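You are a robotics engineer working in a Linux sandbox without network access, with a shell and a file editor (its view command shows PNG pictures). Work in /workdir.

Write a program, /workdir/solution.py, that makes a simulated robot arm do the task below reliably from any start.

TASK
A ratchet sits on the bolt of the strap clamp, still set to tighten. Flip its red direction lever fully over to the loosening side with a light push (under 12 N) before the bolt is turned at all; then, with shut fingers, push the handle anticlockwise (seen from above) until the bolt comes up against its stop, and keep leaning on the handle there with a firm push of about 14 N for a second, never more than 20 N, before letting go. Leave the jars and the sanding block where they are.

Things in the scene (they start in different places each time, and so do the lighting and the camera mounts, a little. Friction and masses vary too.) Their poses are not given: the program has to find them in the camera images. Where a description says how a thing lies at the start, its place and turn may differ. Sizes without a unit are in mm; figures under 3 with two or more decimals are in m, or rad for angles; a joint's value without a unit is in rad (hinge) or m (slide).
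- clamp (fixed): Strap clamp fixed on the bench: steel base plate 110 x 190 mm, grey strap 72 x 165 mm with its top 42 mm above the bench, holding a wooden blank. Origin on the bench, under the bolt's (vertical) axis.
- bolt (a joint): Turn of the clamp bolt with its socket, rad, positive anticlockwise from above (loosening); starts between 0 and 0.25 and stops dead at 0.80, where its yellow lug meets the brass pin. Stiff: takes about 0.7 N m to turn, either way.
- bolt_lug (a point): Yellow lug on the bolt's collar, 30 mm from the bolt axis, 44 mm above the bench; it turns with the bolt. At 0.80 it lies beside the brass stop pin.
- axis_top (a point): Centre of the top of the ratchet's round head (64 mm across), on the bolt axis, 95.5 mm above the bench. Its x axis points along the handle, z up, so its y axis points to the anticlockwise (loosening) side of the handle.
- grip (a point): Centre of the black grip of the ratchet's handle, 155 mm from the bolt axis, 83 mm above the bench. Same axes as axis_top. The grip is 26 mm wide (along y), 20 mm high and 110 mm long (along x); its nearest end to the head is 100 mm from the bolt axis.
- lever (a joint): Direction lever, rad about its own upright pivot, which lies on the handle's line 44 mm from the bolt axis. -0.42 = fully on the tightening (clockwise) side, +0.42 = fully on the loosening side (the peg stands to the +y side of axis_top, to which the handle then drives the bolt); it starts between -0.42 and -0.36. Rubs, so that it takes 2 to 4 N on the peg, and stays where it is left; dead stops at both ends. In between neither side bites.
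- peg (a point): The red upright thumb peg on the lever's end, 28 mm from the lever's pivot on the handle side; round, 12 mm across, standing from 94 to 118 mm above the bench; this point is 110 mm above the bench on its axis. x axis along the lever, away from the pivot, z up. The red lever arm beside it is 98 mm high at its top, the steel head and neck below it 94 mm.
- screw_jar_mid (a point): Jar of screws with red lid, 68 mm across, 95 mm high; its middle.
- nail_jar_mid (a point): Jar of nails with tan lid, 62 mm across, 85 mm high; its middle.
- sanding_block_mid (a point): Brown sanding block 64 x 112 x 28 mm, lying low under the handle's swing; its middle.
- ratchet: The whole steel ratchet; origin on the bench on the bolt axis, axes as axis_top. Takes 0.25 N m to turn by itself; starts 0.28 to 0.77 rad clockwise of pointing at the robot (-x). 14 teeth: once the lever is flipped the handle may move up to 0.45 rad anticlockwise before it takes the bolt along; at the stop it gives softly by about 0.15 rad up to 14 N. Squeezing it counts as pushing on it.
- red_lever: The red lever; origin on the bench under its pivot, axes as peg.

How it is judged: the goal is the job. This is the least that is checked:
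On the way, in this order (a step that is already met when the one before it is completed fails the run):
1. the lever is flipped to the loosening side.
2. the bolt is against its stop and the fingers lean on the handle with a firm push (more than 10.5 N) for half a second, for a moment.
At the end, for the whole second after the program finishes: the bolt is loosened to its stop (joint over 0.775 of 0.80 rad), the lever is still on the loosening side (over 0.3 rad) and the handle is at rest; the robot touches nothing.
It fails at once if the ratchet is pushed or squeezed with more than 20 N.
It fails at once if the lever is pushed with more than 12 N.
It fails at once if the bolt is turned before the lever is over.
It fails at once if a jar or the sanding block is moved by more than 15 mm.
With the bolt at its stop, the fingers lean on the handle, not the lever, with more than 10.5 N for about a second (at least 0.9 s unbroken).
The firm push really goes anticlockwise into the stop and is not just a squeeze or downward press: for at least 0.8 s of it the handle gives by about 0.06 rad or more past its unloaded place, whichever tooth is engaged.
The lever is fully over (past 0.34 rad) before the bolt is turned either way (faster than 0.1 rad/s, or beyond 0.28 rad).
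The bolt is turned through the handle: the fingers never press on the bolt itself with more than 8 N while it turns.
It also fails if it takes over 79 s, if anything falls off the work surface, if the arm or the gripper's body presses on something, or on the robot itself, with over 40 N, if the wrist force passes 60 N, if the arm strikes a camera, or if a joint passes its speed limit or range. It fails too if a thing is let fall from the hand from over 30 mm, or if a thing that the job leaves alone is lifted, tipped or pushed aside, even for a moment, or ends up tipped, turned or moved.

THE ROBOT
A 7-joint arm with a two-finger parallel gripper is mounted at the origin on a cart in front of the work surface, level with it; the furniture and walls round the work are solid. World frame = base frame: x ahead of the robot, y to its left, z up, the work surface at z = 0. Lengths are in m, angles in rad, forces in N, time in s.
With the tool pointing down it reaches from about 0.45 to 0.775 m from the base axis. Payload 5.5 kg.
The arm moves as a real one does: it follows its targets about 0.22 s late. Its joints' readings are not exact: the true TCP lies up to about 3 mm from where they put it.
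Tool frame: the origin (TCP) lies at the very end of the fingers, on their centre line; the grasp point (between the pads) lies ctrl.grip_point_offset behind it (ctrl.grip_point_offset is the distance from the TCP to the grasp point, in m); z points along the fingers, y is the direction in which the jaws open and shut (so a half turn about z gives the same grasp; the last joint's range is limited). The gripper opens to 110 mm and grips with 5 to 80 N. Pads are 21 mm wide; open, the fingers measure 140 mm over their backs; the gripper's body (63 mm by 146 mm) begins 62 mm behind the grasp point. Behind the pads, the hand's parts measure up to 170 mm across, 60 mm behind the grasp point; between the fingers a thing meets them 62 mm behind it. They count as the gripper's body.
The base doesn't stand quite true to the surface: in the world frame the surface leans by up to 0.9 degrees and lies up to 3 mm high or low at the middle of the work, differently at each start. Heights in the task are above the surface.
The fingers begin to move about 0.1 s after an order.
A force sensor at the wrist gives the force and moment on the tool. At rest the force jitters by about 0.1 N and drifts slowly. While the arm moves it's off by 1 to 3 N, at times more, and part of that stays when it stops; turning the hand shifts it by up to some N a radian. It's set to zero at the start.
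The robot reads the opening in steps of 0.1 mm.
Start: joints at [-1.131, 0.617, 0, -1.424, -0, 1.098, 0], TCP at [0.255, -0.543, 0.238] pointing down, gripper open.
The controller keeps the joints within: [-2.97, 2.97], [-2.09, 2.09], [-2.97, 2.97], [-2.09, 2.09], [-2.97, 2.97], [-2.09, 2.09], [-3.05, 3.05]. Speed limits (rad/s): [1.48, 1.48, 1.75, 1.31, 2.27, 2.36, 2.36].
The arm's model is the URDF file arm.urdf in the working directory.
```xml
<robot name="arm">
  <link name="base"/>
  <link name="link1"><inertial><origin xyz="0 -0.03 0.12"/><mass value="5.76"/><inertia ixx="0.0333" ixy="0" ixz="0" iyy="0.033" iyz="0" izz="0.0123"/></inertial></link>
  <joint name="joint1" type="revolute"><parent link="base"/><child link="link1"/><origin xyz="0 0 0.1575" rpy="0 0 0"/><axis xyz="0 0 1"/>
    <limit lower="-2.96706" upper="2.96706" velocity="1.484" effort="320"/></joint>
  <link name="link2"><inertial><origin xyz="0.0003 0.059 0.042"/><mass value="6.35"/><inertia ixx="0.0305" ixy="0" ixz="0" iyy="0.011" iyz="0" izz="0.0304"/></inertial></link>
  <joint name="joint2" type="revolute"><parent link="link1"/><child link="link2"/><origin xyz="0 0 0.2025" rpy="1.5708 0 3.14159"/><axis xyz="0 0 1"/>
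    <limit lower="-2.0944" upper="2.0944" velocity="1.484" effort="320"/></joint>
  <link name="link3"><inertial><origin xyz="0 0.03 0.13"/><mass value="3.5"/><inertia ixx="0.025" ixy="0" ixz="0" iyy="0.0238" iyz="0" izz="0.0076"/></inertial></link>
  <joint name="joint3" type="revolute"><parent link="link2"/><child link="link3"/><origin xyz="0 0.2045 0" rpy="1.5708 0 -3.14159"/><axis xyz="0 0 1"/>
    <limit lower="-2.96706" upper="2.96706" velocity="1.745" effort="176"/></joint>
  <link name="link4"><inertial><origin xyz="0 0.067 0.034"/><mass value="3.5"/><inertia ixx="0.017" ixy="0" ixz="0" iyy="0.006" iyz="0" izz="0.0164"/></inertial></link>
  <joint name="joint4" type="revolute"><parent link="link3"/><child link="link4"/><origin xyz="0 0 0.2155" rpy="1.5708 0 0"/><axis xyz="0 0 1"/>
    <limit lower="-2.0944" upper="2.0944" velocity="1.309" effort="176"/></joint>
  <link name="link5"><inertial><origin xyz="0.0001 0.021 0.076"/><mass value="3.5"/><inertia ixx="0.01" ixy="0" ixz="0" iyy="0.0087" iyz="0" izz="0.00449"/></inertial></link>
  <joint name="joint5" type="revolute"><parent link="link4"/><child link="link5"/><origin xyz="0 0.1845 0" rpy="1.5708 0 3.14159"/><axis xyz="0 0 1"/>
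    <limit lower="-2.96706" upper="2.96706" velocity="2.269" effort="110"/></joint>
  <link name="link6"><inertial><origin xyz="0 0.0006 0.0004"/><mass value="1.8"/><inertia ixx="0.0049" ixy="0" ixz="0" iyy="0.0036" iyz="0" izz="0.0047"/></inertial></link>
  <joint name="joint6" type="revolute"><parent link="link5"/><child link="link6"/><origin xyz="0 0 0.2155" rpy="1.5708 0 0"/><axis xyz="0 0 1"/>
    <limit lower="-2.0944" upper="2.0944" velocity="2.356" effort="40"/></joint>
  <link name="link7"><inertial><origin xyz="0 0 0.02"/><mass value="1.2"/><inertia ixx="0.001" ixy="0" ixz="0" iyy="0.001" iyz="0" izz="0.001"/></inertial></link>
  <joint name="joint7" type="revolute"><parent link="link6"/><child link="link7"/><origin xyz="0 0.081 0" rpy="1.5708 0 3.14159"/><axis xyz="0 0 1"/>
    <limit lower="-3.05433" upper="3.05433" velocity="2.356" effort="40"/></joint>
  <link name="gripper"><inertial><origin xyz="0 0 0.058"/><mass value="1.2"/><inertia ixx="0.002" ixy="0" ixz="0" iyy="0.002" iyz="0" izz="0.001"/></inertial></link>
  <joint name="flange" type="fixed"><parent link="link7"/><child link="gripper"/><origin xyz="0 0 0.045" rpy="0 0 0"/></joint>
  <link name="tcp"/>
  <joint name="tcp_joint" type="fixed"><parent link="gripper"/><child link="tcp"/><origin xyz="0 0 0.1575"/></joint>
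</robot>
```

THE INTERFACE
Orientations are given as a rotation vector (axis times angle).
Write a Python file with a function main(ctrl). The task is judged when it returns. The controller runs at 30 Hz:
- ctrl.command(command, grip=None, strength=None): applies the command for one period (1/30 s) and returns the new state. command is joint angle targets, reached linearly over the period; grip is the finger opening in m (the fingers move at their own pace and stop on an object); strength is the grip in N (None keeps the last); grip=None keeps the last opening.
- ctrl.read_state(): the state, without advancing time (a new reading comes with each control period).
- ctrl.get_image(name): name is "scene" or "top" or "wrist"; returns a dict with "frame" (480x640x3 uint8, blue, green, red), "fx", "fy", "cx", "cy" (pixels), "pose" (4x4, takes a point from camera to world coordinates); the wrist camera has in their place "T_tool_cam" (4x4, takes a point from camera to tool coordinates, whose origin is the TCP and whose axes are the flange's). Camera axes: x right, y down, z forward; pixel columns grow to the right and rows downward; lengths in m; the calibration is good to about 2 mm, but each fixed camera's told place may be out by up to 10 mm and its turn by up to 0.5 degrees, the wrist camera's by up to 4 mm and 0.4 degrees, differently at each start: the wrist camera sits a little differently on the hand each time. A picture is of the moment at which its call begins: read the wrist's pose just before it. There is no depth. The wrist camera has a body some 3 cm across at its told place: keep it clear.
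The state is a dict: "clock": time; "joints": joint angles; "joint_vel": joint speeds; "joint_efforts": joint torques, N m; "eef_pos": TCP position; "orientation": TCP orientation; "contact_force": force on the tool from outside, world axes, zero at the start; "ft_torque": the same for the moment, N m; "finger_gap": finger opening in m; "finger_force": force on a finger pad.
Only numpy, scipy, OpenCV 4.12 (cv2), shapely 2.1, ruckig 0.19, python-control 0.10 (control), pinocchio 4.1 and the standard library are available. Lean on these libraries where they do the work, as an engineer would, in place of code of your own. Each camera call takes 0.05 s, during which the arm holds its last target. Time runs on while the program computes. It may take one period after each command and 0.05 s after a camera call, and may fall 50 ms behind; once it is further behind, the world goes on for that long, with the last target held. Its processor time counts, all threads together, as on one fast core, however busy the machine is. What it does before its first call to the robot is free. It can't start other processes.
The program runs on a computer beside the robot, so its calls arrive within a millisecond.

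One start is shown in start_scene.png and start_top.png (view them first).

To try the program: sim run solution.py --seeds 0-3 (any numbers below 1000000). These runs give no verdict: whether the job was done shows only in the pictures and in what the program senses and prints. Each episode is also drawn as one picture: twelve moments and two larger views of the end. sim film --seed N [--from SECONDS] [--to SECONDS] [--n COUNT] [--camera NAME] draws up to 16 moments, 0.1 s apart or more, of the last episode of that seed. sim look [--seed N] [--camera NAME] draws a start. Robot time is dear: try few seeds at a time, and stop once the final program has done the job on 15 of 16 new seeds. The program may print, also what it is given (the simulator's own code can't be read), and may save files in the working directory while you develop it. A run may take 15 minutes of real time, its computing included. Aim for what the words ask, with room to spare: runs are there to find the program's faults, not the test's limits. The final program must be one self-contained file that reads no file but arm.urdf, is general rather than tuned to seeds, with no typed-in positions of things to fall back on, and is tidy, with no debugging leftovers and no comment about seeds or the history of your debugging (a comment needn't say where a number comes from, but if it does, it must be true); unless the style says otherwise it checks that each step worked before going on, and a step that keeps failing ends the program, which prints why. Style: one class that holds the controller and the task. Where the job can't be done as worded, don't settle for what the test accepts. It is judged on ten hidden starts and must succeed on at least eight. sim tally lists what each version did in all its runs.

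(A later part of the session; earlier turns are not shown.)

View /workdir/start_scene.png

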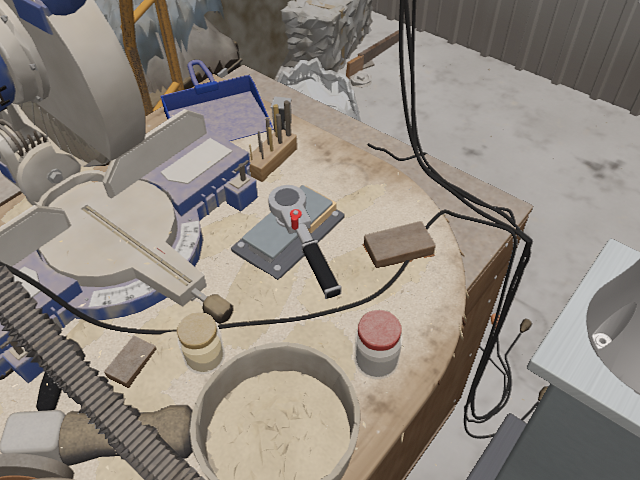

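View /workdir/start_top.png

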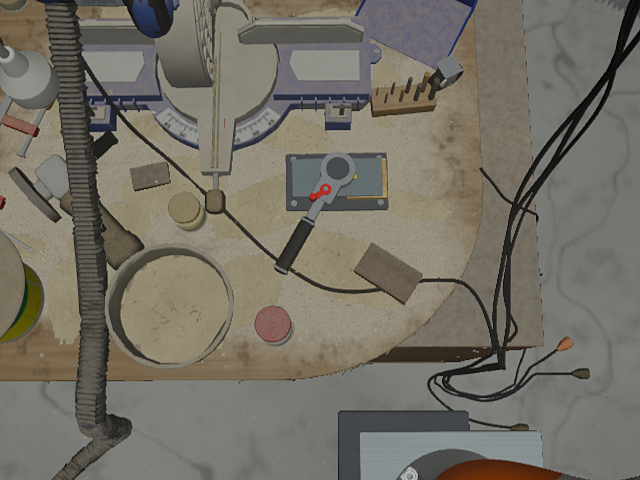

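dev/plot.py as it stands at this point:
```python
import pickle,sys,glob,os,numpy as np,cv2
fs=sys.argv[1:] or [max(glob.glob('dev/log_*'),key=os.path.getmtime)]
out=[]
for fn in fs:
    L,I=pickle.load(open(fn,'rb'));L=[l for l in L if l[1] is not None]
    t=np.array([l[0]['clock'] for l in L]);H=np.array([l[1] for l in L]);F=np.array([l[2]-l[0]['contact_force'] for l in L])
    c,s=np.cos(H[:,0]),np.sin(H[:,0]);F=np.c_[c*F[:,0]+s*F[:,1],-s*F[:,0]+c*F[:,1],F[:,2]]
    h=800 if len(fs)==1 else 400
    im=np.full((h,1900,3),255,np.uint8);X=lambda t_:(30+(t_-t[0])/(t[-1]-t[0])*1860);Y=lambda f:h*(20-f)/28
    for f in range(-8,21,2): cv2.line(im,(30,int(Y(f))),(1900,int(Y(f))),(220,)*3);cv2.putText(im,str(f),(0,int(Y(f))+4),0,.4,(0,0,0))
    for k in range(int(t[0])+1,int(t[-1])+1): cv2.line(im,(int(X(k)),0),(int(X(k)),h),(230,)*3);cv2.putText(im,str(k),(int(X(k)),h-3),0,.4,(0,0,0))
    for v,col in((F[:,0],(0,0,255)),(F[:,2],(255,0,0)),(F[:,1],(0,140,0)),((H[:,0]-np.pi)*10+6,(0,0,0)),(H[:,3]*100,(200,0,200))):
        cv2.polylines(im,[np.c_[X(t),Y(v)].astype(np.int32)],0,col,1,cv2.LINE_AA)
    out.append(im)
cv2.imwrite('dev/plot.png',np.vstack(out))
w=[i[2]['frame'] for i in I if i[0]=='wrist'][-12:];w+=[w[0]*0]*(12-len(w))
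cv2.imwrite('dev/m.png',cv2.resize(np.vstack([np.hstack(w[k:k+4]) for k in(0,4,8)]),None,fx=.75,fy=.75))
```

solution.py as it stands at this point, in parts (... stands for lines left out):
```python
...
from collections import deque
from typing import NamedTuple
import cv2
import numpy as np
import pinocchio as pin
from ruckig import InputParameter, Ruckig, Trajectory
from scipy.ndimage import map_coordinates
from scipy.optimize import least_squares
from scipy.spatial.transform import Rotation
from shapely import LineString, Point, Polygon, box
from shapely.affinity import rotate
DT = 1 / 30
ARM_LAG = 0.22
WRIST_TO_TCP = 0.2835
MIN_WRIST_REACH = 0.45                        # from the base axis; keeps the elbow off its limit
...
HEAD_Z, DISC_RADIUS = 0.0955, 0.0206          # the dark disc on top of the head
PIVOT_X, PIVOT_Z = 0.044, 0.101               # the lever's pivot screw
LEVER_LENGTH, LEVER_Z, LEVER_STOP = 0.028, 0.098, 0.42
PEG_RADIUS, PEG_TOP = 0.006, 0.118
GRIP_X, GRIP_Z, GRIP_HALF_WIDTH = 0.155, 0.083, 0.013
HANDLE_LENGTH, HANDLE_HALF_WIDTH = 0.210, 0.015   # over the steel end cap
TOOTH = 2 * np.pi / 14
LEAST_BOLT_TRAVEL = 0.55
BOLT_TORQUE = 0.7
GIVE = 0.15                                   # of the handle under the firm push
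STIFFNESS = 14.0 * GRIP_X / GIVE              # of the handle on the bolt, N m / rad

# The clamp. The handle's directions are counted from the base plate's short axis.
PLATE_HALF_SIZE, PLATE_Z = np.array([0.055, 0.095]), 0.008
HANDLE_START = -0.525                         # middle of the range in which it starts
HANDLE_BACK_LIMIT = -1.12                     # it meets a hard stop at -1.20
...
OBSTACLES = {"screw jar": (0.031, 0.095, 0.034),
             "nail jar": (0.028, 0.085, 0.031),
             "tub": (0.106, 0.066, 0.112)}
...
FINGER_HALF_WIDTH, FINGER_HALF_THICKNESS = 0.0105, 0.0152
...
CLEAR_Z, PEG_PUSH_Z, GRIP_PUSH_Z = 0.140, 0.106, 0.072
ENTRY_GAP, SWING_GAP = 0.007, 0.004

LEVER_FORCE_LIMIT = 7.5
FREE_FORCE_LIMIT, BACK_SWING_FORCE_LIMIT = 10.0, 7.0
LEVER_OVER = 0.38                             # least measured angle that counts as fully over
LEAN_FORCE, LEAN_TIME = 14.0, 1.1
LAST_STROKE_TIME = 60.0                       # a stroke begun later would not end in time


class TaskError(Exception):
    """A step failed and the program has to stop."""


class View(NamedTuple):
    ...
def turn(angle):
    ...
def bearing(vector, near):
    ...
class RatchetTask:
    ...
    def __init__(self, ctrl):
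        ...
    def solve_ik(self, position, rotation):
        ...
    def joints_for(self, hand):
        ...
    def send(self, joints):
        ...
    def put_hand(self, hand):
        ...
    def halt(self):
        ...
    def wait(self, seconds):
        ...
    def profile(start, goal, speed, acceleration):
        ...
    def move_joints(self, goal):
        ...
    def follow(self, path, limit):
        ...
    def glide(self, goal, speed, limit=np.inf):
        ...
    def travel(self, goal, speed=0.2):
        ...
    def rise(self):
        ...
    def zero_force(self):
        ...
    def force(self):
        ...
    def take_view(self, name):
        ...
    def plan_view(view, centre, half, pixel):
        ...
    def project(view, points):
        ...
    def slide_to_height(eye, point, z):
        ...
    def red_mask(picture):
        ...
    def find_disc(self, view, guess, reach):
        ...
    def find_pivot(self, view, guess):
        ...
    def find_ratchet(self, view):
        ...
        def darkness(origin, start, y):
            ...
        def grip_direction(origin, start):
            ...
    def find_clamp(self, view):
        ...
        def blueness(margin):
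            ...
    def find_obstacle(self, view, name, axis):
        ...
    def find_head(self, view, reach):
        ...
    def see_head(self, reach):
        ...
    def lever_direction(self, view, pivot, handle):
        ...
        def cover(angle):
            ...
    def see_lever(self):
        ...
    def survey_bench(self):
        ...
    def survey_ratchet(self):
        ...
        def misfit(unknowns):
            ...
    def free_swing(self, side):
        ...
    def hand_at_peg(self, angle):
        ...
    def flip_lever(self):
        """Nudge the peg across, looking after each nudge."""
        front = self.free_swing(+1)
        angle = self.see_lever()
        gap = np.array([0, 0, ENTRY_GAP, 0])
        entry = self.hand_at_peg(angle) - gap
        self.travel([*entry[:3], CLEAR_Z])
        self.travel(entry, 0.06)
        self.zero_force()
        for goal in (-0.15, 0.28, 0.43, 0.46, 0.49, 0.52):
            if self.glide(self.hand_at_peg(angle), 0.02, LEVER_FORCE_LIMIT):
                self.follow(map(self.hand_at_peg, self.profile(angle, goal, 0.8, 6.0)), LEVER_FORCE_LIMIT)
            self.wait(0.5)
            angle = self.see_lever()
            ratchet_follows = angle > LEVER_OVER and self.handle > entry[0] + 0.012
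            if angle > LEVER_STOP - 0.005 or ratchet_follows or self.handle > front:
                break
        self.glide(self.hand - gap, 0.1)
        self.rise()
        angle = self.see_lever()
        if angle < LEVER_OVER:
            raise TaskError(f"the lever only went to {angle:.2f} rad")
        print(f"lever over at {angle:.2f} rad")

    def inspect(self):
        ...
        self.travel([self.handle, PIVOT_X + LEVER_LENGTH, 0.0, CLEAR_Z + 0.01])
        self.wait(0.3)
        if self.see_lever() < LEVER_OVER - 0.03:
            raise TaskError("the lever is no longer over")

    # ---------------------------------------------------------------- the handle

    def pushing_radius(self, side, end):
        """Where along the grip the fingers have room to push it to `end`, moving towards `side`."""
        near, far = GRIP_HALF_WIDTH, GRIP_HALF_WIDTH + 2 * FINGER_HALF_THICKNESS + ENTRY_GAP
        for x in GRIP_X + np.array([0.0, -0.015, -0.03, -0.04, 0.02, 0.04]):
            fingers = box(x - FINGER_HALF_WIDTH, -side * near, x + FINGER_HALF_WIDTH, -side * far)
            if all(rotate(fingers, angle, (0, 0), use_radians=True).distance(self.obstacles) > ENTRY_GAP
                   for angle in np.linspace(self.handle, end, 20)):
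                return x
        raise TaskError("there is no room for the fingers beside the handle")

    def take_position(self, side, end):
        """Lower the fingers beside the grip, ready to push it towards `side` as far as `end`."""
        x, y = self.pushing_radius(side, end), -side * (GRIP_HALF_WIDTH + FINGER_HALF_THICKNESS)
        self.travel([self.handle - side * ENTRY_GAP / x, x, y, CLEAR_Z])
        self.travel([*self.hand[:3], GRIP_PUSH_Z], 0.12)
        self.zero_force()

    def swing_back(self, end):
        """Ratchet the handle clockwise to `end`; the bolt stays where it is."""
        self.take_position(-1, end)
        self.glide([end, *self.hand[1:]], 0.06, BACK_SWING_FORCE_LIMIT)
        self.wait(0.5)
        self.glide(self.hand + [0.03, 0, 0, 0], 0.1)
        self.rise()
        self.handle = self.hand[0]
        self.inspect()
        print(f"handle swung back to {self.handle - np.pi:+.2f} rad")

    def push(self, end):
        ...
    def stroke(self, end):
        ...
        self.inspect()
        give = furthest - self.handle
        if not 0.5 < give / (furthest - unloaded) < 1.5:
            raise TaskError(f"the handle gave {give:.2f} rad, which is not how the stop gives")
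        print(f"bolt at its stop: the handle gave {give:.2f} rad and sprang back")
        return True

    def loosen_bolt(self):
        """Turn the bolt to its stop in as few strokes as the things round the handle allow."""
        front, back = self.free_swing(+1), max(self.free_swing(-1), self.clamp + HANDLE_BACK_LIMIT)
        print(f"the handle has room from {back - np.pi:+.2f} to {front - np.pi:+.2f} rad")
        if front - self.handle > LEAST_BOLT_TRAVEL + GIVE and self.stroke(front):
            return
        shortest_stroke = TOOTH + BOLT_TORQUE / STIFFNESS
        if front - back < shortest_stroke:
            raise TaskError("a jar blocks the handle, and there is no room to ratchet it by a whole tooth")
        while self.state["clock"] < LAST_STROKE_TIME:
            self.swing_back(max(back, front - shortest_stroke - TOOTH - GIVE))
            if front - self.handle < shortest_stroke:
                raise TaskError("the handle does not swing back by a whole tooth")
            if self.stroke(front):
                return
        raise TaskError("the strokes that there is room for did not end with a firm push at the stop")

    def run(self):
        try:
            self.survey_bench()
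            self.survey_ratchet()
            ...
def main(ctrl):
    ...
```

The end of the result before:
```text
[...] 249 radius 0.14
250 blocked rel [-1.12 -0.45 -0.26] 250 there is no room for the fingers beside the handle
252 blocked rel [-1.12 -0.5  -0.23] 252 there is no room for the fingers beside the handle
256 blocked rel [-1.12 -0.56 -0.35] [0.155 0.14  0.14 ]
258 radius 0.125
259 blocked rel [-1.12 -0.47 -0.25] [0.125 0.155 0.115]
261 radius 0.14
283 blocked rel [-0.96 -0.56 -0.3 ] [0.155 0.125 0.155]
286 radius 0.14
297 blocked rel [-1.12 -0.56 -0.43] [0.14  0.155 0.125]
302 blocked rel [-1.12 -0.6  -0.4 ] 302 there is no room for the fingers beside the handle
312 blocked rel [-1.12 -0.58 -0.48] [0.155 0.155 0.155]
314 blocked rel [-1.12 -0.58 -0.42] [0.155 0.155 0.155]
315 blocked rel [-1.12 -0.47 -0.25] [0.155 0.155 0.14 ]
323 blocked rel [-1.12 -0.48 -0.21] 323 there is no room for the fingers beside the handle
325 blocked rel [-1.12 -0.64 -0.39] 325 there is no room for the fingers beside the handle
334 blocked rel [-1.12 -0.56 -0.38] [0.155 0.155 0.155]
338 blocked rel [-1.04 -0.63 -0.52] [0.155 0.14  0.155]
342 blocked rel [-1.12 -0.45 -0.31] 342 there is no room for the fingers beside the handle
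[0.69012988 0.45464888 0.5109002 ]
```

```bash
cd /workdir; cat > dev/k.py <<'E'
import sys,time;sys.path.insert(0,'.')
from solution import *
import pickle,glob
class C:
    def read_state(s): return s.x[0]
    def get_image(s,n): return s.x[1][n]
c=C();d,s=pickle.load(open(sorted(glob.glob('dev/start_*'))[0],'rb'));c.x=(s,d);T=RatchetTask(c);ims=[]
for i in (23,209,224,233,236,250,252,302,323,325,342,204):
    g=cv2.imread(f'dev/top/{i}.png');d['top']['frame']=g.copy();T.survey_bench();v=T.take_view('top');h=T.handle
    fr,b=T.free_swing(1),max(T.free_swing(-1),T.clamp-1.12)
    def R(h,side,e):
        T.handle=h
        try: return round(T.pushing_radius(side,e),3)
        except TaskError: return None
    print(i,round(fr-b,2),[(k,R(fr-k,1,fr)) for k in(.52,.6,.7,.8) if fr-k>b],'back',R(h,-1,fr-.6),R(fr,-1,fr-.6),'tub',round((T.obstacles-T.jars).distance(Point(0,0)),3),[round(g.distance(Point(0,0)),3) for g in T.jars.geoms])
    for a in (fr,b): cv2.polylines(g,[T.project(v,np.array([T.axis+turn(a)@[x,0,.083] for x in(0,.21)])).astype(np.int32)],0,(0,255,0))
    ims.append(cv2.resize(g[130:380,130:420],None,fx=1.6,fy=1.6))
cv2.imwrite('dev/m.png',np.vstack([np.hstack(ims[i*4:i*4+4]) for i in range(3)]))
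E
python3 dev/k.py
```

View /workdir/dev/m.png

```text
23 0.84 [(0.52, np.float64(0.14)), (0.6, np.float64(0.14)), (0.7, np.float64(0.14)), (0.8, np.float64(0.14))] back 0.115 None tub 0.171 [0.14, 0.169]
209 0.79 [(0.52, np.float64(0.155)), (0.6, np.float64(0.155)), (0.7, np.float64(0.155))] back 0.115 None tub 0.225 [0.139, 0.157]
224 0.75 [(0.52, np.float64(0.115)), (0.6, None), (0.7, None)] back 0.155 0.155 tub 0.217 [0.196, 0.136]
233 0.89 [(0.52, np.float64(0.155)), (0.6, np.float64(0.155)), (0.7, np.float64(0.155)), (0.8, np.float64(0.155))] back 0.155 None tub 0.209 [0.138, 0.232]
236 0.76 [(0.52, np.float64(0.155)), (0.6, None), (0.7, None)] back 0.155 0.155 tub 0.216 [0.201, 0.138]
250 0.86 [(0.52, np.float64(0.155)), (0.6, np.float64(0.155)), (0.7, np.float64(0.155)), (0.8, None)] back 0.125 0.115 tub 0.183 [0.147, 0.125]
252 0.89 [(0.52, np.float64(0.125)), (0.6, np.float64(0.125)), (0.7, np.float64(0.125)), (0.8, np.float64(0.125))] back 0.155 0.175 tub 0.156 [0.1, 0.147]
302 0.72 [(0.52, None), (0.6, None), (0.7, None)] back 0.115 None tub 0.141 [0.137, 0.135]
323 0.91 [(0.52, np.float64(0.155)), (0.6, np.float64(0.155)), (0.7, np.float64(0.155)), (0.8, np.float64(0.155))] back 0.155 0.115 tub 0.183 [0.143, 0.137]
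325 0.73 [(0.52, np.float64(0.155)), (0.6, np.float64(0.14)), (0.7, np.float64(0.125))] back 0.115 None tub 0.16 [0.131, 0.15]
342 0.81 [(0.52, np.float64(0.155)), (0.6, np.float64(0.155)), (0.7, np.float64(0.125)), (0.8, np.float64(0.115))] back None None tub 0.197 [0.135, 0.151]
204 0.43 [] back 0.155 0.155 tub 0.243 [0.202, 0.166]
```

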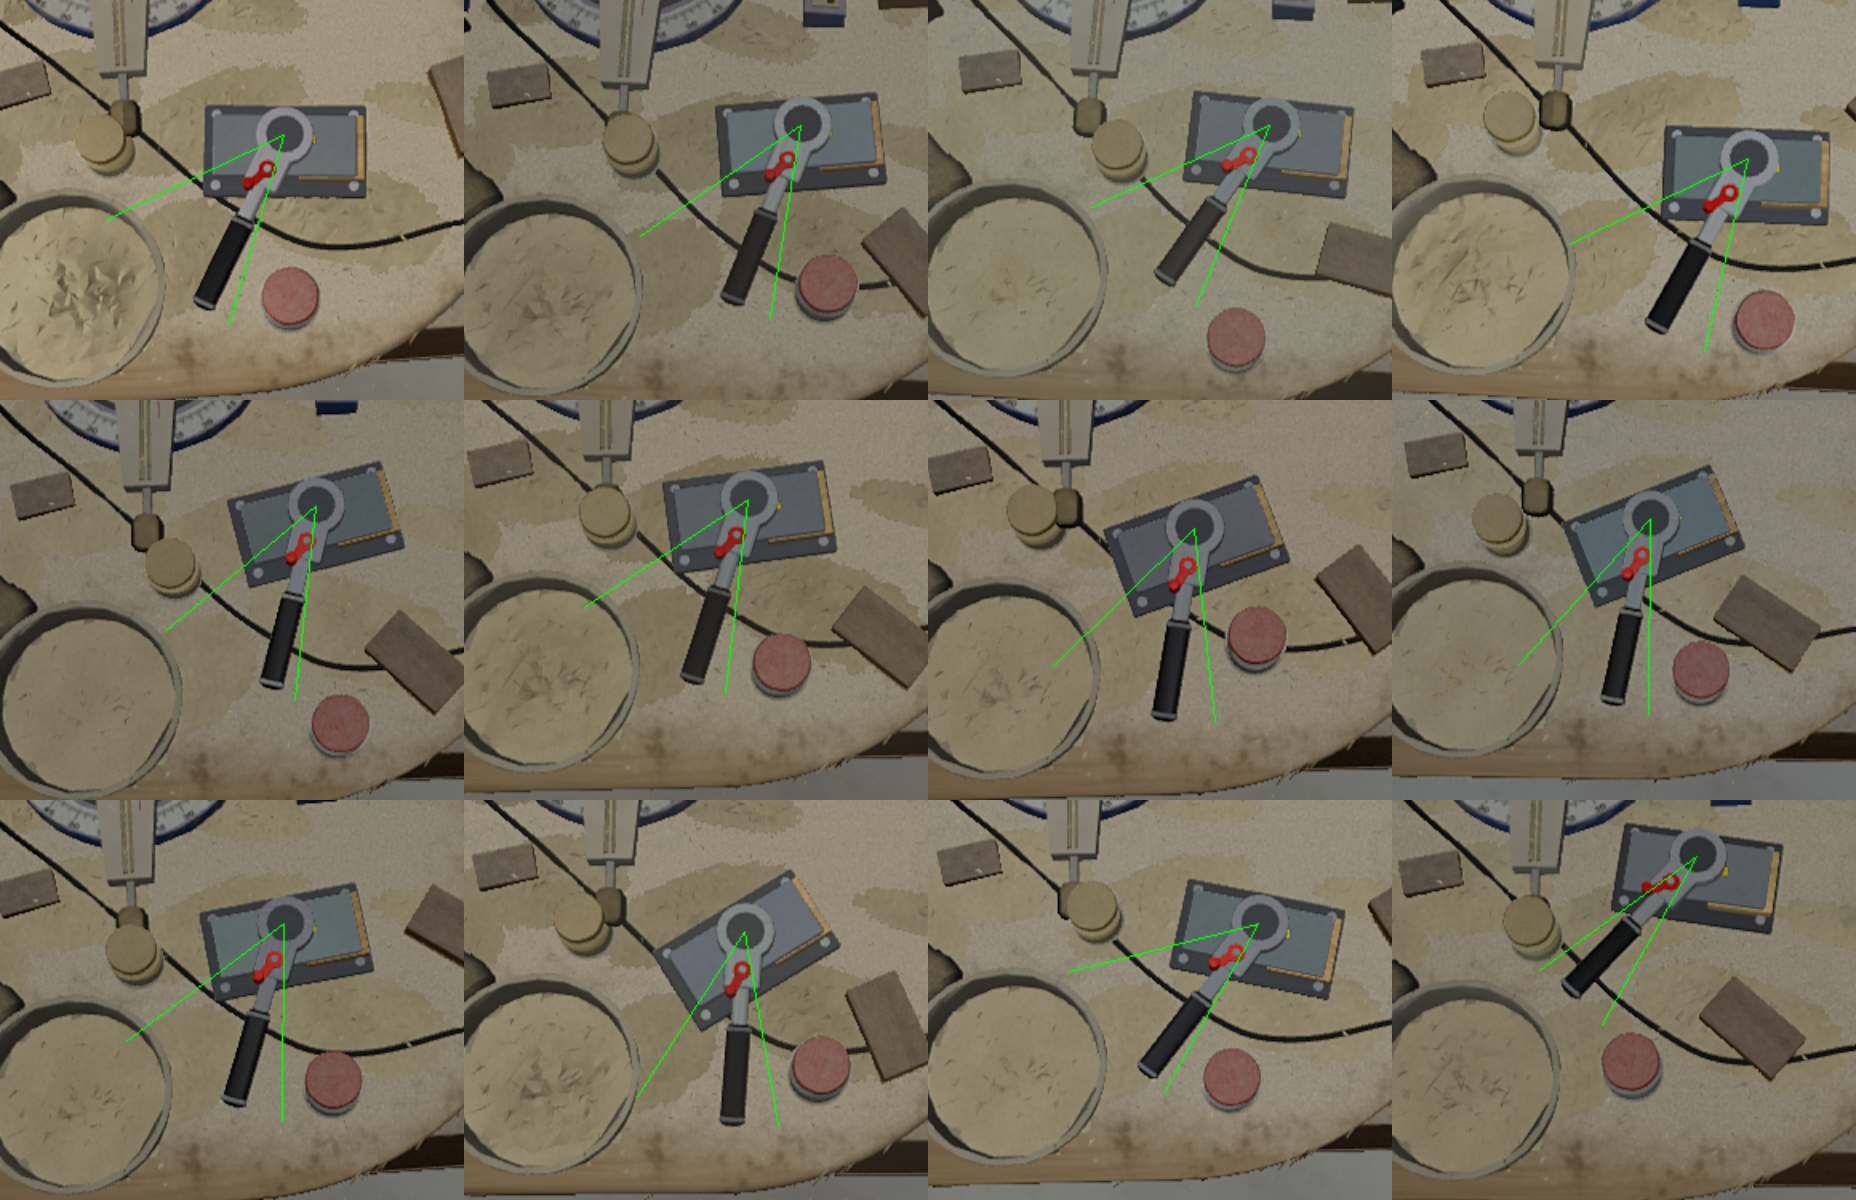

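```bash
cd /workdir; python3 - <<'E'
s=open('solution.py').read()
def rep(a,b):
    global s
    assert a in s,a
    s=s.replace(a,b)
a=s.index("    def pushing_radius");b=s.index("    def swing_back")
s=s[:a]+'''    def pushing_radius(self, side, start, end):
        """Where along the grip the fingers have room to push it from `start` to `end`, or None."""
        near, far = GRIP_HALF_WIDTH, GRIP_HALF_WIDTH + 2 * FINGER_HALF_THICKNESS + ENTRY_GAP
        for gap in (ENTRY_GAP, SWING_GAP):
            for x in GRIP_X + np.array([0.0, -0.015, -0.03, 0.02, -0.04, 0.04, -0.05]):
                fingers = box(x - FINGER_HALF_WIDTH, -side * near, x + FINGER_HALF_WIDTH, -side * far)
                if all(rotate(fingers, angle, (0, 0), use_radians=True).distance(self.obstacles) > gap
                       for angle in np.linspace(start, end, 20)):
                    return x
        return None

    def plan_short_strokes(self, front):
        """The ends of the longest stroke, up to `front`, with room for the handle and the fingers."""
        lowest = max(self.free_swing(-1), self.clamp + HANDLE_BACK_LIMIT, front - SHORTEST_STROKE - TOOTH - GIVE)
        for end in np.arange(front, lowest + SHORTEST_STROKE, -0.02):
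            if self.pushing_radius(-1, end - WIND_UP / 2, end - SHORTEST_STROKE) is None:
                continue
            for start in np.arange(lowest, end - SHORTEST_STROKE, 0.02):
                if self.pushing_radius(+1, start, end) and self.pushing_radius(-1, end - WIND_UP / 2, start):
                    return start, end
        raise TaskError("a jar blocks the handle, and there is no room to ratchet it by a whole tooth")

    def take_position(self, side, end):
        """Lower the fingers beside the grip, ready to push it towards `side` as far as `end`."""
        x = self.pushing_radius(side, self.handle, end)
        if x is None:
            raise TaskError("there is no room for the fingers beside the handle")
        y = -side * (GRIP_HALF_WIDTH + FINGER_HALF_THICKNESS)
        self.travel([self.handle - side * ENTRY_GAP / x, x, y, CLEAR_Z])
        self.travel([*self.hand[:3], GRIP_PUSH_Z], 0.12)
        self.zero_force()

'''+s[b:]
a=s.index("    def loosen_bolt");b=s.index("    def run")
s=s[:a]+'''    def loosen_bolt(self):
        """Turn the bolt to its stop in as few strokes as the things round the handle allow."""
        front = self.free_swing(+1)
        if front - self.handle > LEAST_BOLT_TRAVEL + GIVE and self.stroke(front):
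            return
        back, front = self.plan_short_strokes(front)
        print(f"a jar is in the way: ratcheting between {back - np.pi:+.2f} and {front - np.pi:+.2f} rad")
        while self.state["clock"] < LAST_STROKE_TIME:
            self.swing_back(back)
            if front - self.handle < SHORTEST_STROKE - 0.02:
                raise TaskError("the handle does not swing back by a whole tooth")
            if self.stroke(front):
                return
        raise TaskError("the strokes that there is room for did not end with a firm push at the stop")

'''+s[b:]
rep('''                self.rise()
                self.handle = furthest
                return False
''','''                self.rise()
                self.handle = unloaded
                self.inspect()
                return False
''')
rep("BOLT_TORQUE = 0.7\n","")
rep('''N m / rad
''','''N m / rad
WIND_UP = 0.7 / STIFFNESS                     # its give while it turns the bolt
SHORTEST_STROKE = TOOTH + WIND_UP + 0.01
''')
rep("LAST_STROKE_TIME = 60.0 ","LAST_STROKE_TIME = 58.0 ")
open('solution.py','w').write(s)
E
cat > dev/j.py <<'E'
import sys,time;sys.path.insert(0,'.')
from solution import *
import pickle,glob
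class C:
    def read_state(s): return s.x[0]
    def get_image(s,n): return s.x[1][n]
c=C();d,s=pickle.load(open(sorted(glob.glob('dev/start_*'))[0],'rb'));c.x=(s,d);T=RatchetTask(c)
for i in list(range(48))+list(range(200,360)):
    d['top']['frame']=cv2.imread(f'dev/top/{i}.png')
    try:
        T.survey_bench();fr=T.free_swing(1)
        if fr-T.handle<1.45:
            t=time.process_time();b,f=T.plan_short_strokes(fr)
            print(i,'rel',np.round([b-T.clamp,T.handle-T.clamp,f-T.clamp,fr-T.clamp],2),[round(float(x or 0),3) for x in(T.pushing_radius(-1,T.handle,b),T.pushing_radius(1,b,f),T.pushing_radius(-1,f-.025,b))],round(time.process_time()-t,2))
        elif T.pushing_radius(1,T.handle,fr) is None: print(i,'no room')
    except TaskError as e: print(i,e)
E
python3 dev/j.py
```

```text
1 rel [-1.12 -0.54 -0.39 -0.39] [0.155, 0.14, 0.14] 0.04
23 rel [-1.12 -0.45 -0.28 -0.28] [0.115, 0.14, 0.105] 0.03
27 a jar blocks the handle, and there is no room to ratchet it by a whole tooth
35 rel [-1.12 -0.66 -0.56 -0.56] [0.14, 0.125, 0.14] 0.04
44 rel [-1.12 -0.46 -0.3  -0.3 ] [0.155, 0.155, 0.155] 0.04
204 a jar blocks the handle, and there is no room to ratchet it by a whole tooth
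208 rel [-1.12 -0.46 -0.06 -0.06] [0.155, 0.14, 0.115] 0.03
209 rel [-1.12 -0.54 -0.33 -0.33] [0.115, 0.155, 0.105] 0.04
222 rel [-1.12 -0.65 -0.29 -0.29] [0.155, 0.155, 0.14] 0.03
224 rel [-1.12 -0.58 -0.37 -0.37] [0.155, 0.105, 0.155] 0.02
227 rel [-1.09 -0.6  -0.42 -0.42] [0.155, 0.115, 0.155] 0.02
233 rel [-1.12 -0.52 -0.23 -0.23] [0.155, 0.155, 0.105] 0.05
236 rel [-1.12 -0.5  -0.36 -0.36] [0.155, 0.105, 0.155] 0.02
250 rel [-1.08 -0.45 -0.26 -0.26] [0.125, 0.105, 0.115] 0.03
252 rel [-0.94 -0.5  -0.23 -0.23] [0.155, 0.125, 0.175] 0.1
256 rel [-1.12 -0.56 -0.35 -0.35] [0.155, 0.14, 0.14] 0.02
259 rel [-1.12 -0.47 -0.25 -0.25] [0.125, 0.155, 0.115] 0.03
283 rel [-0.96 -0.56 -0.3  -0.3 ] [0.155, 0.125, 0.155] 0.02
297 rel [-1.12 -0.56 -0.43 -0.43] [0.14, 0.155, 0.125] 0.03
302 rel [-1.12 -0.6  -0.4  -0.4 ] [0.115, 0.105, 0.105] 0.03
312 rel [-1.12 -0.58 -0.48 -0.48] [0.155, 0.155, 0.155] 0.03
314 rel [-1.12 -0.58 -0.42 -0.42] [0.155, 0.155, 0.155] 0.02
315 rel [-1.12 -0.47 -0.25 -0.25] [0.155, 0.155, 0.14] 0.03
323 rel [-1.12 -0.48 -0.21 -0.21] [0.155, 0.105, 0.115] 0.03
325 rel [-1.12 -0.64 -0.39 -0.39] [0.175, 0.125, 0.105] 0.04
334 rel [-1.12 -0.56 -0.38 -0.38] [0.155, 0.155, 0.155] 0.03
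338 rel [-1.04 -0.63 -0.52 -0.52] [0.155, 0.14, 0.155] 0.02
342 rel [-1.12 -0.45 -0.31 -0.31] [0.105, 0.115, 0.105] 0.03
```

```bash
cd /workdir; mv dev/log_* dev/old; cat solution.py dev/tail.py > dev/t.py; sim run dev/t.py --seeds 302,236,106; python3 dev/plot.py $(ls -tr dev/log_*)
```

View /workdir/dev/plot.png

```text
seed 302: ran (49.62 s, 0.12 s of it while the program computed)
  peaks (forces smoothed over 0.04 s; joint_speed as a share of its limit): {'wrist_N': 14.53, 'joint_speed': 0.69}
  printed:
    bolt axis at x 0.522, y 0.281; handle at -0.19 rad
    lever over at 0.43 rad
    a jar is in the way: ratcheting between -0.70 and +0.03 rad
    handle swung back to -0.70 rad
    handle swung back to -0.70 rad
    leant on the handle with 14.2 N for 1.1 s
    bolt at its stop: the handle gave 0.12 rad and sprang back
    done after 48.3 s
    dev/log_9833454.pk
seed 236: ran (50.79 s, 0.19 s of it while the program computed)
  peaks (forces smoothed over 0.04 s; joint_speed as a share of its limit): {'wrist_N': 14.18, 'joint_speed': 0.69}
  printed:
    bolt axis at x 0.569, y 0.220; handle at -0.28 rad
    lever over at 0.42 rad
    a jar is in the way: ratcheting between -0.90 and -0.10 rad
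    handle swung back to -0.90 rad
    handle swung back to -0.90 rad
    leant on the handle with 14.2 N for 1.1 s
    bolt at its stop: the handle gave 0.11 rad and sprang back
    done after 49.4 s
    dev/log_9834432.pk
seed 106: ran (27.94 s, 0.07 s of it while the program computed)
  peaks (forces smoothed over 0.04 s; joint_speed as a share of its limit): {'wrist_N': 14.42, 'joint_speed': 0.69}
  printed:
    bolt axis at x 0.529, y 0.134; handle at -0.55 rad
    lever over at 0.43 rad
    leant on the handle with 14.3 N for 1.1 s
    bolt at its stop: the handle gave 0.15 rad and sprang back
    done after 26.6 s
    dev/log_9791309.pk
seed 106 drawn, picture: /workdir/pics/film_24_106.png
seed 236 drawn, picture: /workdir/pics/film_24_236.png
seed 302 drawn, picture: /workdir/pics/film_24_302.png
3 run
```

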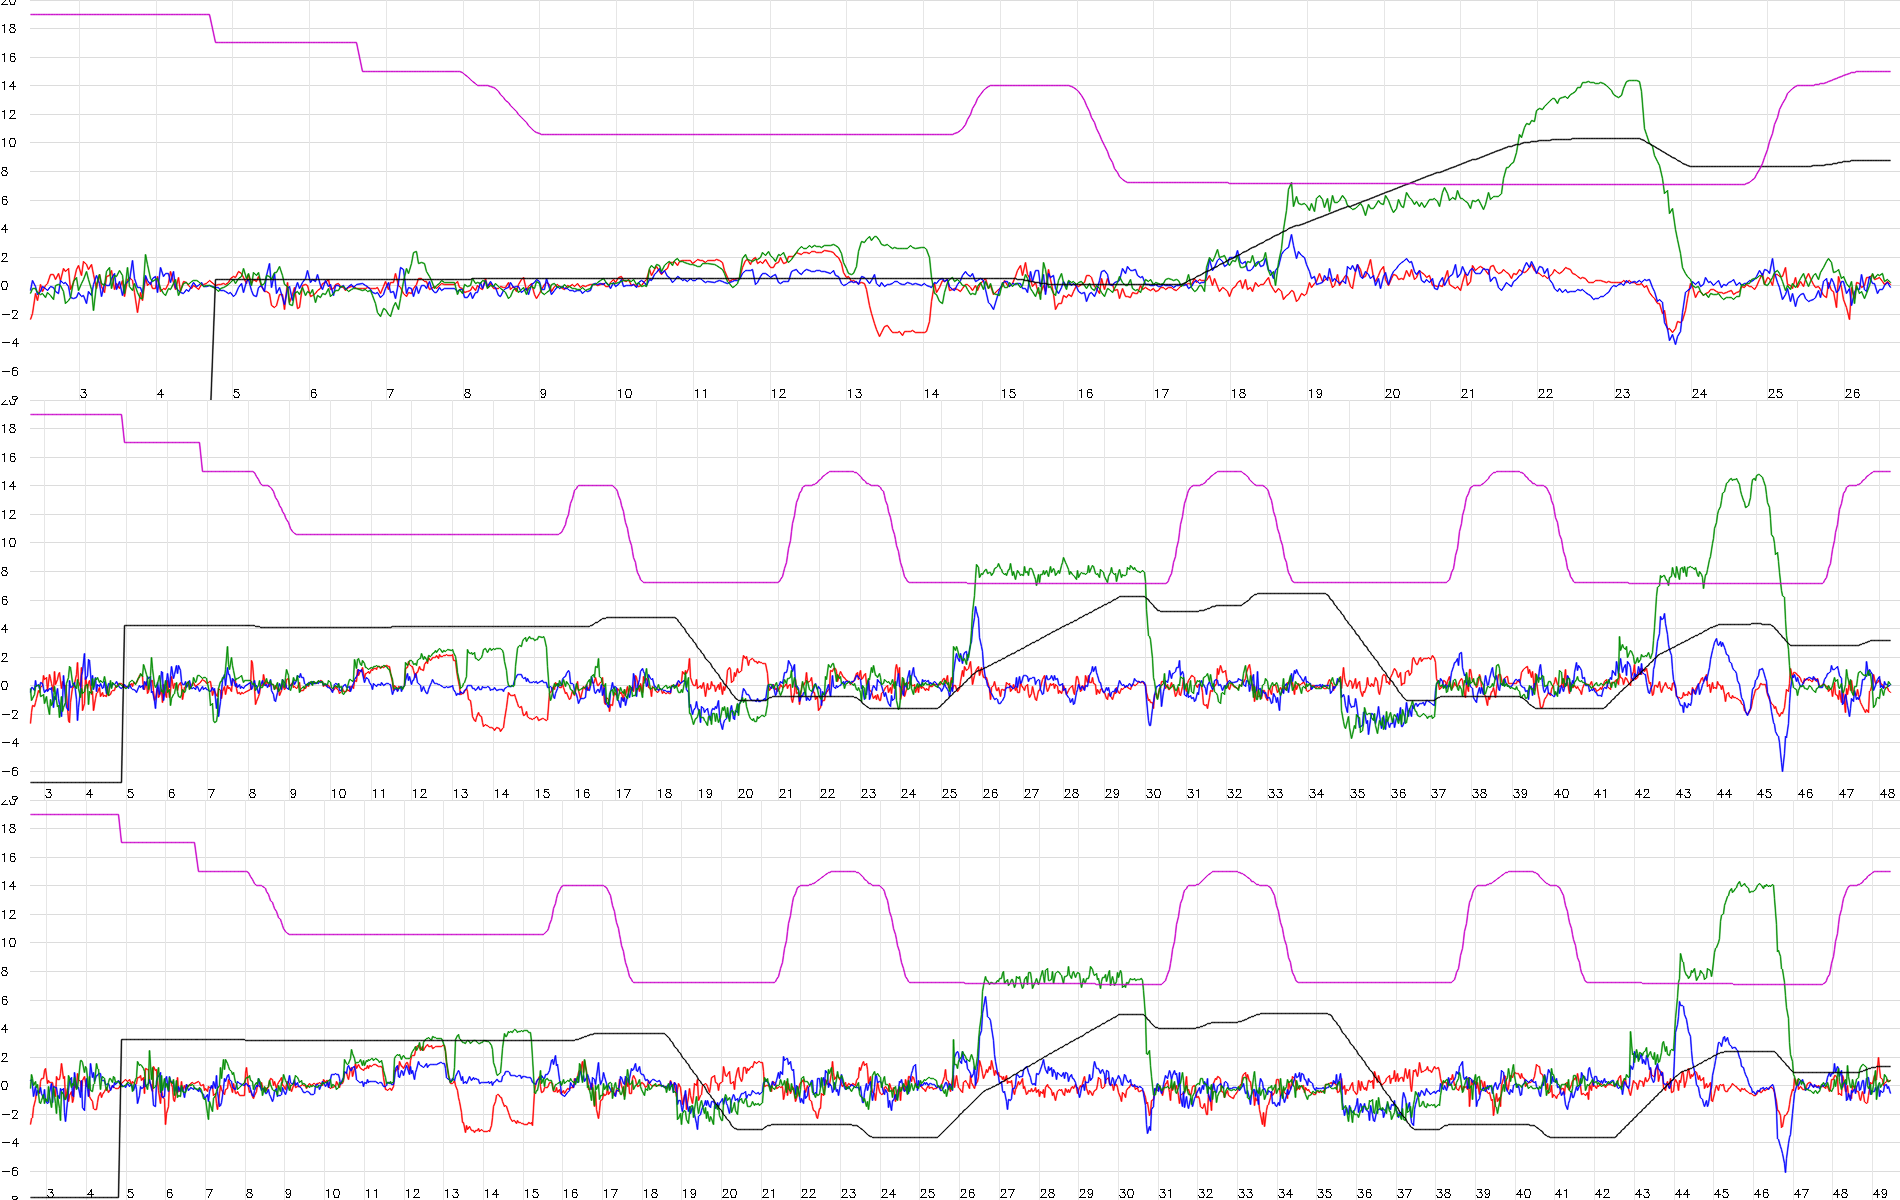

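```bash
cd /workdir; python3 -m pyflakes solution.py 2>&1 | head -3; awk 'length>120' solution.py; sim run solution.py --seeds 5000-5015 | grep -v -e 'printed:' -e drawn | sed 's/(forces smoothed.*limit)//'
```

View /workdir/pics/film_24_302.png

```text
seed 5000: ran (30.94 s, 0.16 s of it while the program computed)
  peaks : {'wrist_N': 13.66, 'joint_speed': 0.7}
    bolt axis at x 0.606, y 0.079; handle at -0.82 rad
    lever over at 0.43 rad
    leant on the handle with 13.8 N for 1.1 s
    bolt at its stop: the handle gave 0.15 rad and sprang back
    done after 29.6 s
seed 5001: ran (49.73 s, 0.07 s of it while the program computed)
  peaks : {'wrist_N': 13.78, 'joint_speed': 0.69}
    bolt axis at x 0.559, y 0.251; handle at -0.07 rad
    lever over at 0.41 rad
    a jar is in the way: ratcheting between -0.69 and +0.10 rad
    handle swung back to -0.69 rad
    handle swung back to -0.69 rad
    leant on the handle with 13.4 N for 1.1 s
    bolt at its stop: the handle gave 0.15 rad and sprang back
    done after 48.4 s
seed 5002: ran (29.57 s, 0.15 s of it while the program computed)
  peaks : {'wrist_N': 14.04, 'joint_speed': 0.7}
    bolt axis at x 0.578, y 0.166; handle at -0.88 rad
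    lever over at 0.43 rad
    leant on the handle with 14.2 N for 1.1 s
    bolt at its stop: the handle gave 0.15 rad and sprang back
    done after 28.2 s
seed 5003: ran (30.54 s, 0.16 s of it while the program computed)
  peaks : {'wrist_N': 14.18, 'joint_speed': 0.69}
    bolt axis at x 0.616, y 0.150; handle at -0.53 rad
    lever over at 0.43 rad
    leant on the handle with 14.1 N for 1.1 s
    bolt at its stop: the handle gave 0.16 rad and sprang back
    done after 29.2 s
seed 5004: ran (29.52 s, 0.09 s of it while the program computed)
  peaks : {'wrist_N': 14.23, 'joint_speed': 0.68}
    bolt axis at x 0.548, y 0.118; handle at -0.26 rad
    lever over at 0.42 rad
    leant on the handle with 13.9 N for 1.1 s
    bolt at its stop: the handle gave 0.15 rad and sprang back
    done after 28.2 s
seed 5005: ran (27.27 s, 0.07 s of it while the program computed)
  peaks : {'wrist_N': 14.05, 'joint_speed': 0.68}
    bolt axis at x 0.589, y 0.122; handle at -0.24 rad
    lever over at 0.43 rad
    leant on the handle with 13.9 N for 1.1 s
    bolt at its stop: the handle gave 0.15 rad and sprang back
    done after 25.9 s
seed 5006: ran (30.47 s, 0.12 s of it while the program computed)
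  peaks : {'wrist_N': 13.75, 'joint_speed': 0.69}
    bolt axis at x 0.610, y 0.142; handle at -0.33 rad
    lever over at 0.42 rad
    leant on the handle with 12.9 N for 1.1 s
    bolt at its stop: the handle gave 0.15 rad and sprang back
    done after 29.1 s
seed 5007: ran (28.23 s, 0.23 s of it while the program computed)
  peaks : {'wrist_N': 13.41, 'joint_speed': 0.69}
    bolt axis at x 0.590, y 0.134; handle at -0.30 rad
    lever over at 0.43 rad
    leant on the handle with 13.6 N for 1.1 s
    bolt at its stop: the handle gave 0.14 rad and sprang back
    done after 26.9 s
seed 5008: ran (31.13 s, 0.08 s of it while the program computed)
  peaks : {'wrist_N': 13.51, 'joint_speed': 0.69}
    bolt axis at x 0.597, y 0.166; handle at -0.60 rad
    lever over at 0.43 rad
    leant on the handle with 13.1 N for 1.1 s
    bolt at its stop: the handle gave 0.15 rad and sprang back
    done after 29.8 s
seed 5009: ran (28.37 s, 0.07 s of it while the program computed)
  peaks : {'wrist_N': 13.96, 'joint_speed': 0.69}
    bolt axis at x 0.590, y 0.112; handle at -0.75 rad
    lever over at 0.42 rad
    leant on the handle with 13.6 N for 1.1 s
    bolt at its stop: the handle gave 0.15 rad and sprang back
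    done after 27.0 s
seed 5010: ran (29.28 s, 0.17 s of it while the program computed)
  peaks : {'wrist_N': 13.54, 'joint_speed': 0.69}
    bolt axis at x 0.503, y 0.071; handle at -0.83 rad
    lever over at 0.42 rad
    leant on the handle with 13.4 N for 1.1 s
    bolt at its stop: the handle gave 0.14 rad and sprang back
    done after 27.9 s
seed 5011: ran (28.79 s, 0.24 s of it while the program computed)
  peaks : {'wrist_N': 13.92, 'joint_speed': 0.69}
    bolt axis at x 0.639, y 0.097; handle at -0.50 rad
    lever over at 0.42 rad
    leant on the handle with 14.0 N for 1.1 s
    bolt at its stop: the handle gave 0.15 rad and sprang back
    done after 27.4 s
seed 5012: ran (27.83 s, 0.17 s of it while the program computed)
  peaks : {'wrist_N': 14.12, 'joint_speed': 0.69}
    bolt axis at x 0.573, y 0.105; handle at -0.45 rad
    lever over at 0.42 rad
    leant on the handle with 13.5 N for 1.1 s
    bolt at its stop: the handle gave 0.15 rad and sprang back
    done after 26.5 s
seed 5013: ran (28.02 s, 0.16 s of it while the program computed)
  peaks : {'wrist_N': 14.11, 'joint_speed': 0.69}
    bolt axis at x 0.540, y 0.191; handle at -0.24 rad
    lever over at 0.42 rad
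    leant on the handle with 14.1 N for 1.1 s
    bolt at its stop: the handle gave 0.15 rad and sprang back
    done after 26.7 s
seed 5014: ran (30.13 s, 0.15 s of it while the program computed)
  peaks : {'wrist_N': 14.01, 'joint_speed': 0.69}
    bolt axis at x 0.569, y 0.208; handle at -0.24 rad
    lever over at 0.43 rad
    leant on the handle with 13.8 N for 1.1 s
    bolt at its stop: the handle gave 0.15 rad and sprang back
    done after 28.8 s
seed 5015: ran (30.13 s, 0.18 s of it while the program computed)
  peaks : {'wrist_N': 13.94, 'joint_speed': 0.69}
    bolt axis at x 0.633, y 0.082; handle at -0.36 rad
    lever over at 0.42 rad
    leant on the handle with 13.6 N for 1.1 s
    bolt at its stop: the handle gave 0.16 rad and sprang back
    done after 28.8 s
16 run
```

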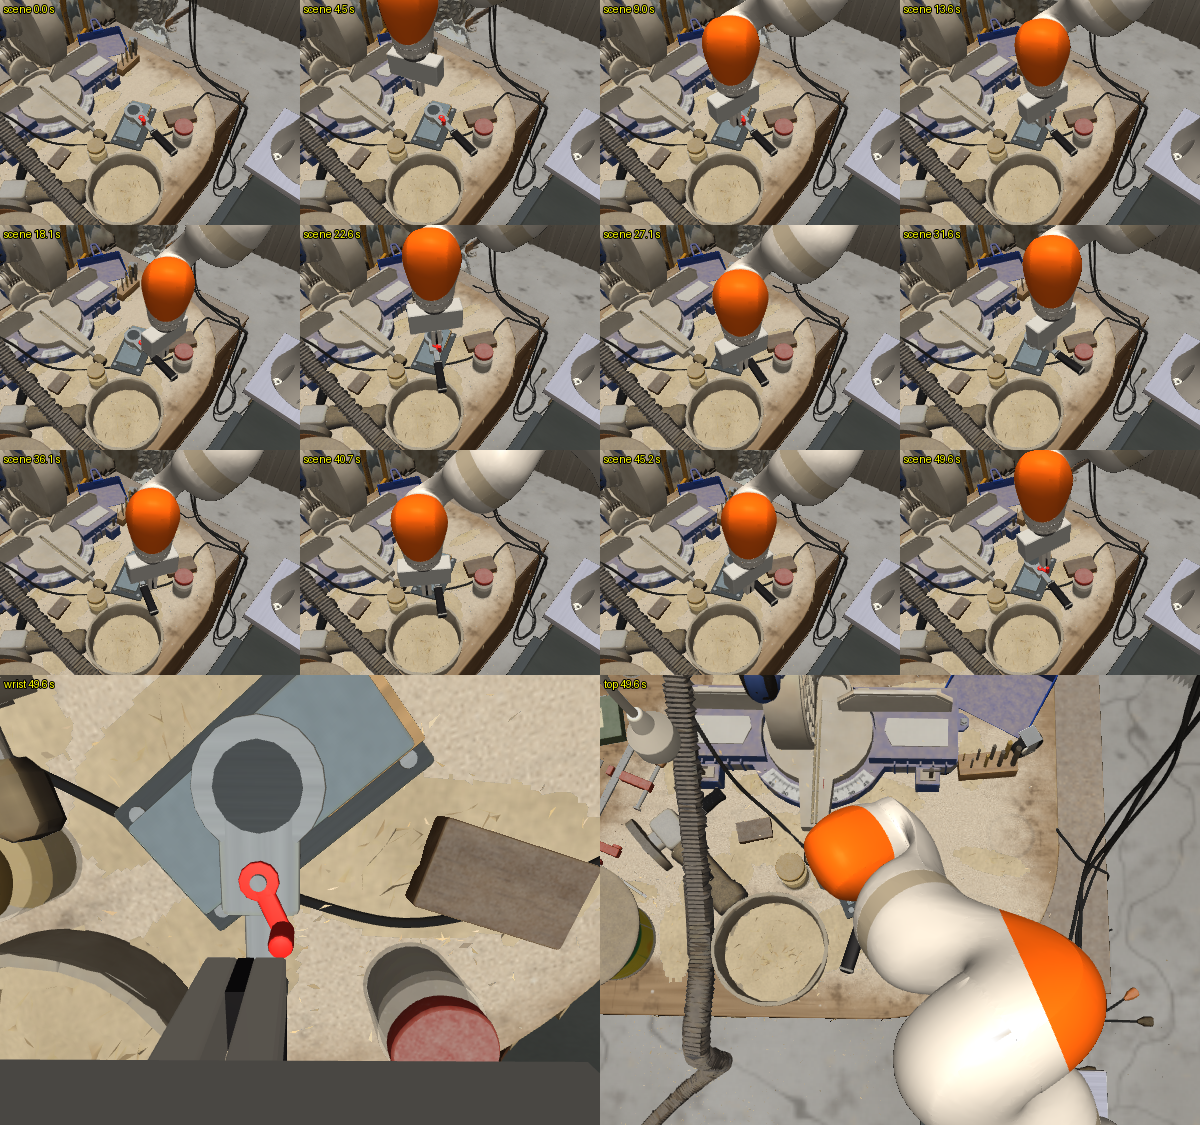

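```bash
cd /workdir; python3 - <<'E'
import cv2,glob,numpy as np
o=[]
for s in range(5000,5016):
    f=cv2.imread(glob.glob(f'pics/film_*_{s}.png')[0]);a=f[40:190,60:240];b=f[490:640,960:1140]
    o.append(cv2.resize(np.hstack([a,cv2.convertScaleAbs(cv2.absdiff(a,b),alpha=3)]),None,fx=1.35,fy=1.35))
cv2.imwrite('dev/m.png',np.vstack([np.hstack(o[i*4:i*4+4]) for i in range(4)]))
E
sim tally; grep -n "print(" solution.py
```

View /workdir/dev/m.png

```text
version 1, dev/p0.py: 2 runs, on seeds 0-1; peak wrist force 0 N, highest fall 0 mm, largest shift of a thing to be left alone 0 mm
version 2, dev/p1.py: 1 runs, on seeds 0; peak wrist force 3 N, highest fall 0 mm, largest shift of a thing to be left alone 0 mm
version 3, dev/t.py: 1 runs, on seeds 0; peak wrist force 14 N, highest fall 0 mm, largest shift of a thing to be left alone 0 mm
version 4, dev/p2.py: 1 runs, on seeds 44; peak wrist force 4 N, highest fall 0 mm, largest shift of a thing to be left alone 0 mm
version 5, dev/t.py: 3 runs, on seeds 23,29,35; peak wrist force 65 N, highest fall 0 mm, largest shift of a thing to be left alone 0 mm
version 6, dev/t.py: 3 runs, on seeds 23,27,35; peak wrist force 14 N, highest fall 0 mm, largest shift of a thing to be left alone 0 mm
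version 7, solution.py: 8 runs, on seeds 100-107; peak wrist force 14 N, highest fall 0 mm, largest shift of a thing to be left alone 0 mm
version 8, dev/t.py: 2 runs, on seeds 101,106; peak wrist force 14 N, highest fall 0 mm, largest shift of a thing to be left alone 0 mm
version 9, dev/t.py: 3 runs, on seeds 106,236,302; peak wrist force 14 N, highest fall 0 mm, largest shift of a thing to be left alone 0 mm
version 10, solution.py as it stands: 16 runs, on seeds 5000-5015; peak wrist force 14 N, highest fall 0 mm, largest shift of a thing to be left alone 0 mm
448:        print(f"bolt axis at x {self.axis[0]:.3f}, y {self.axis[1]:.3f}; handle at {self.handle - np.pi:+.2f} rad")
493:        print(f"lever over at {angle:.2f} rad")
545:        print(f"handle swung back to {self.handle - np.pi:+.2f} rad")
585:            print(f"leant on the handle with {force:.1f} N for {LEAN_TIME} s")
596:        print(f"bolt at its stop: the handle gave {give:.2f} rad and sprang back")
605:        print(f"a jar is in the way: ratcheting between {back - np.pi:+.2f} and {front - np.pi:+.2f} rad")
620:            print(f"done after {self.state['clock']:.1f} s")
622:            print("stopped:", error)
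```

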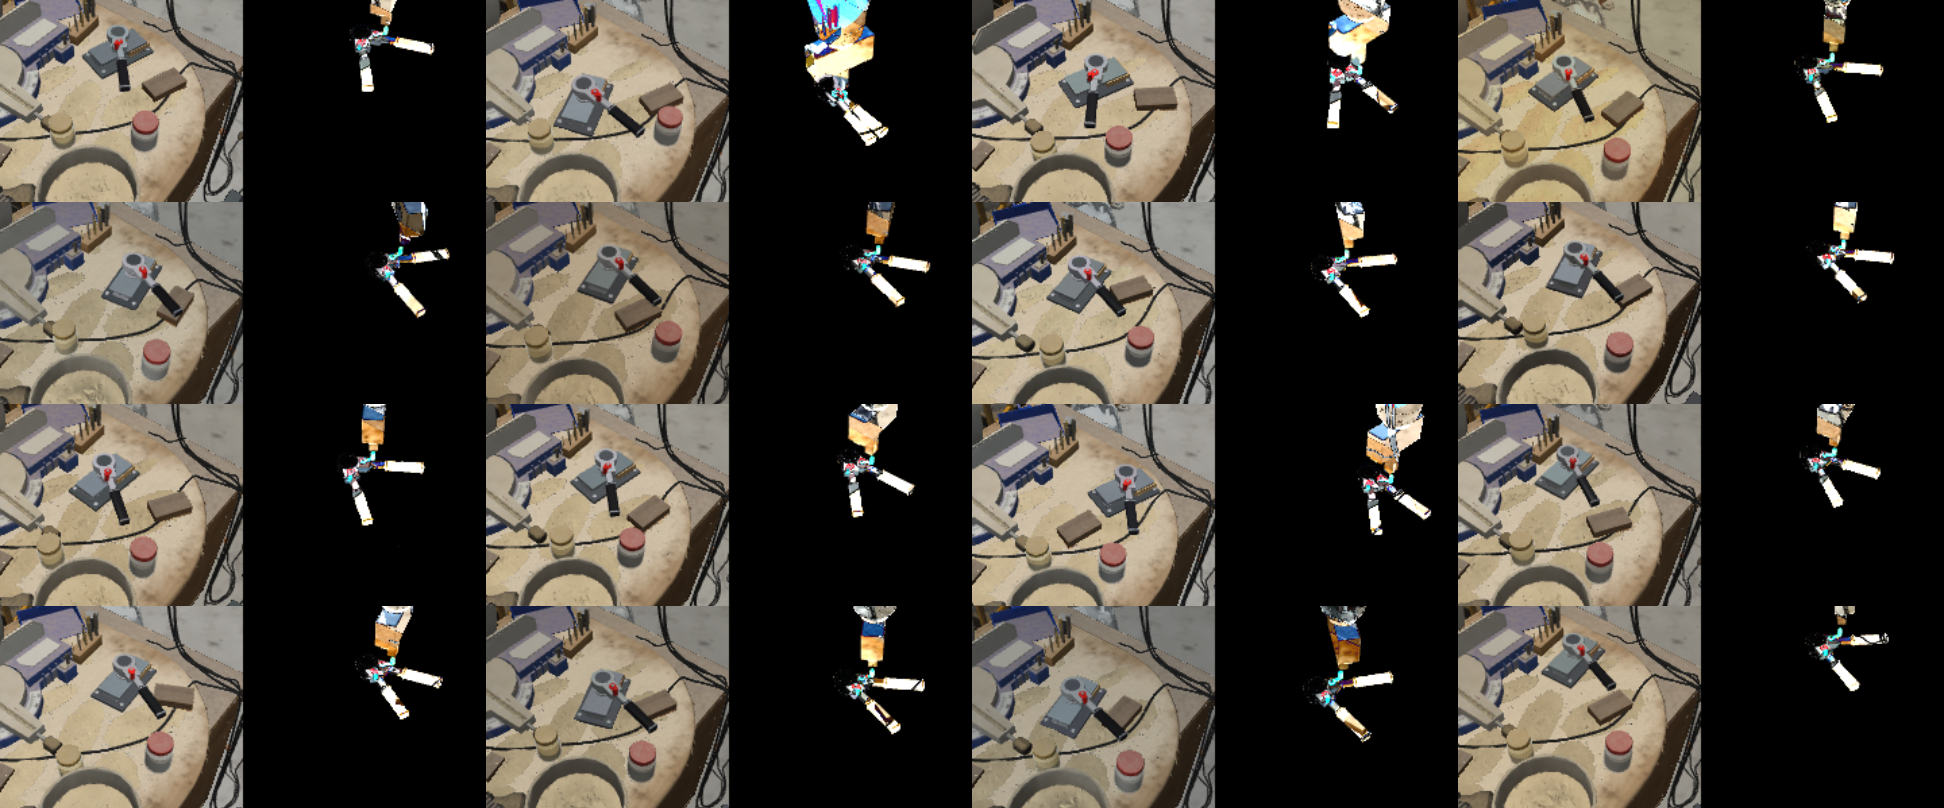

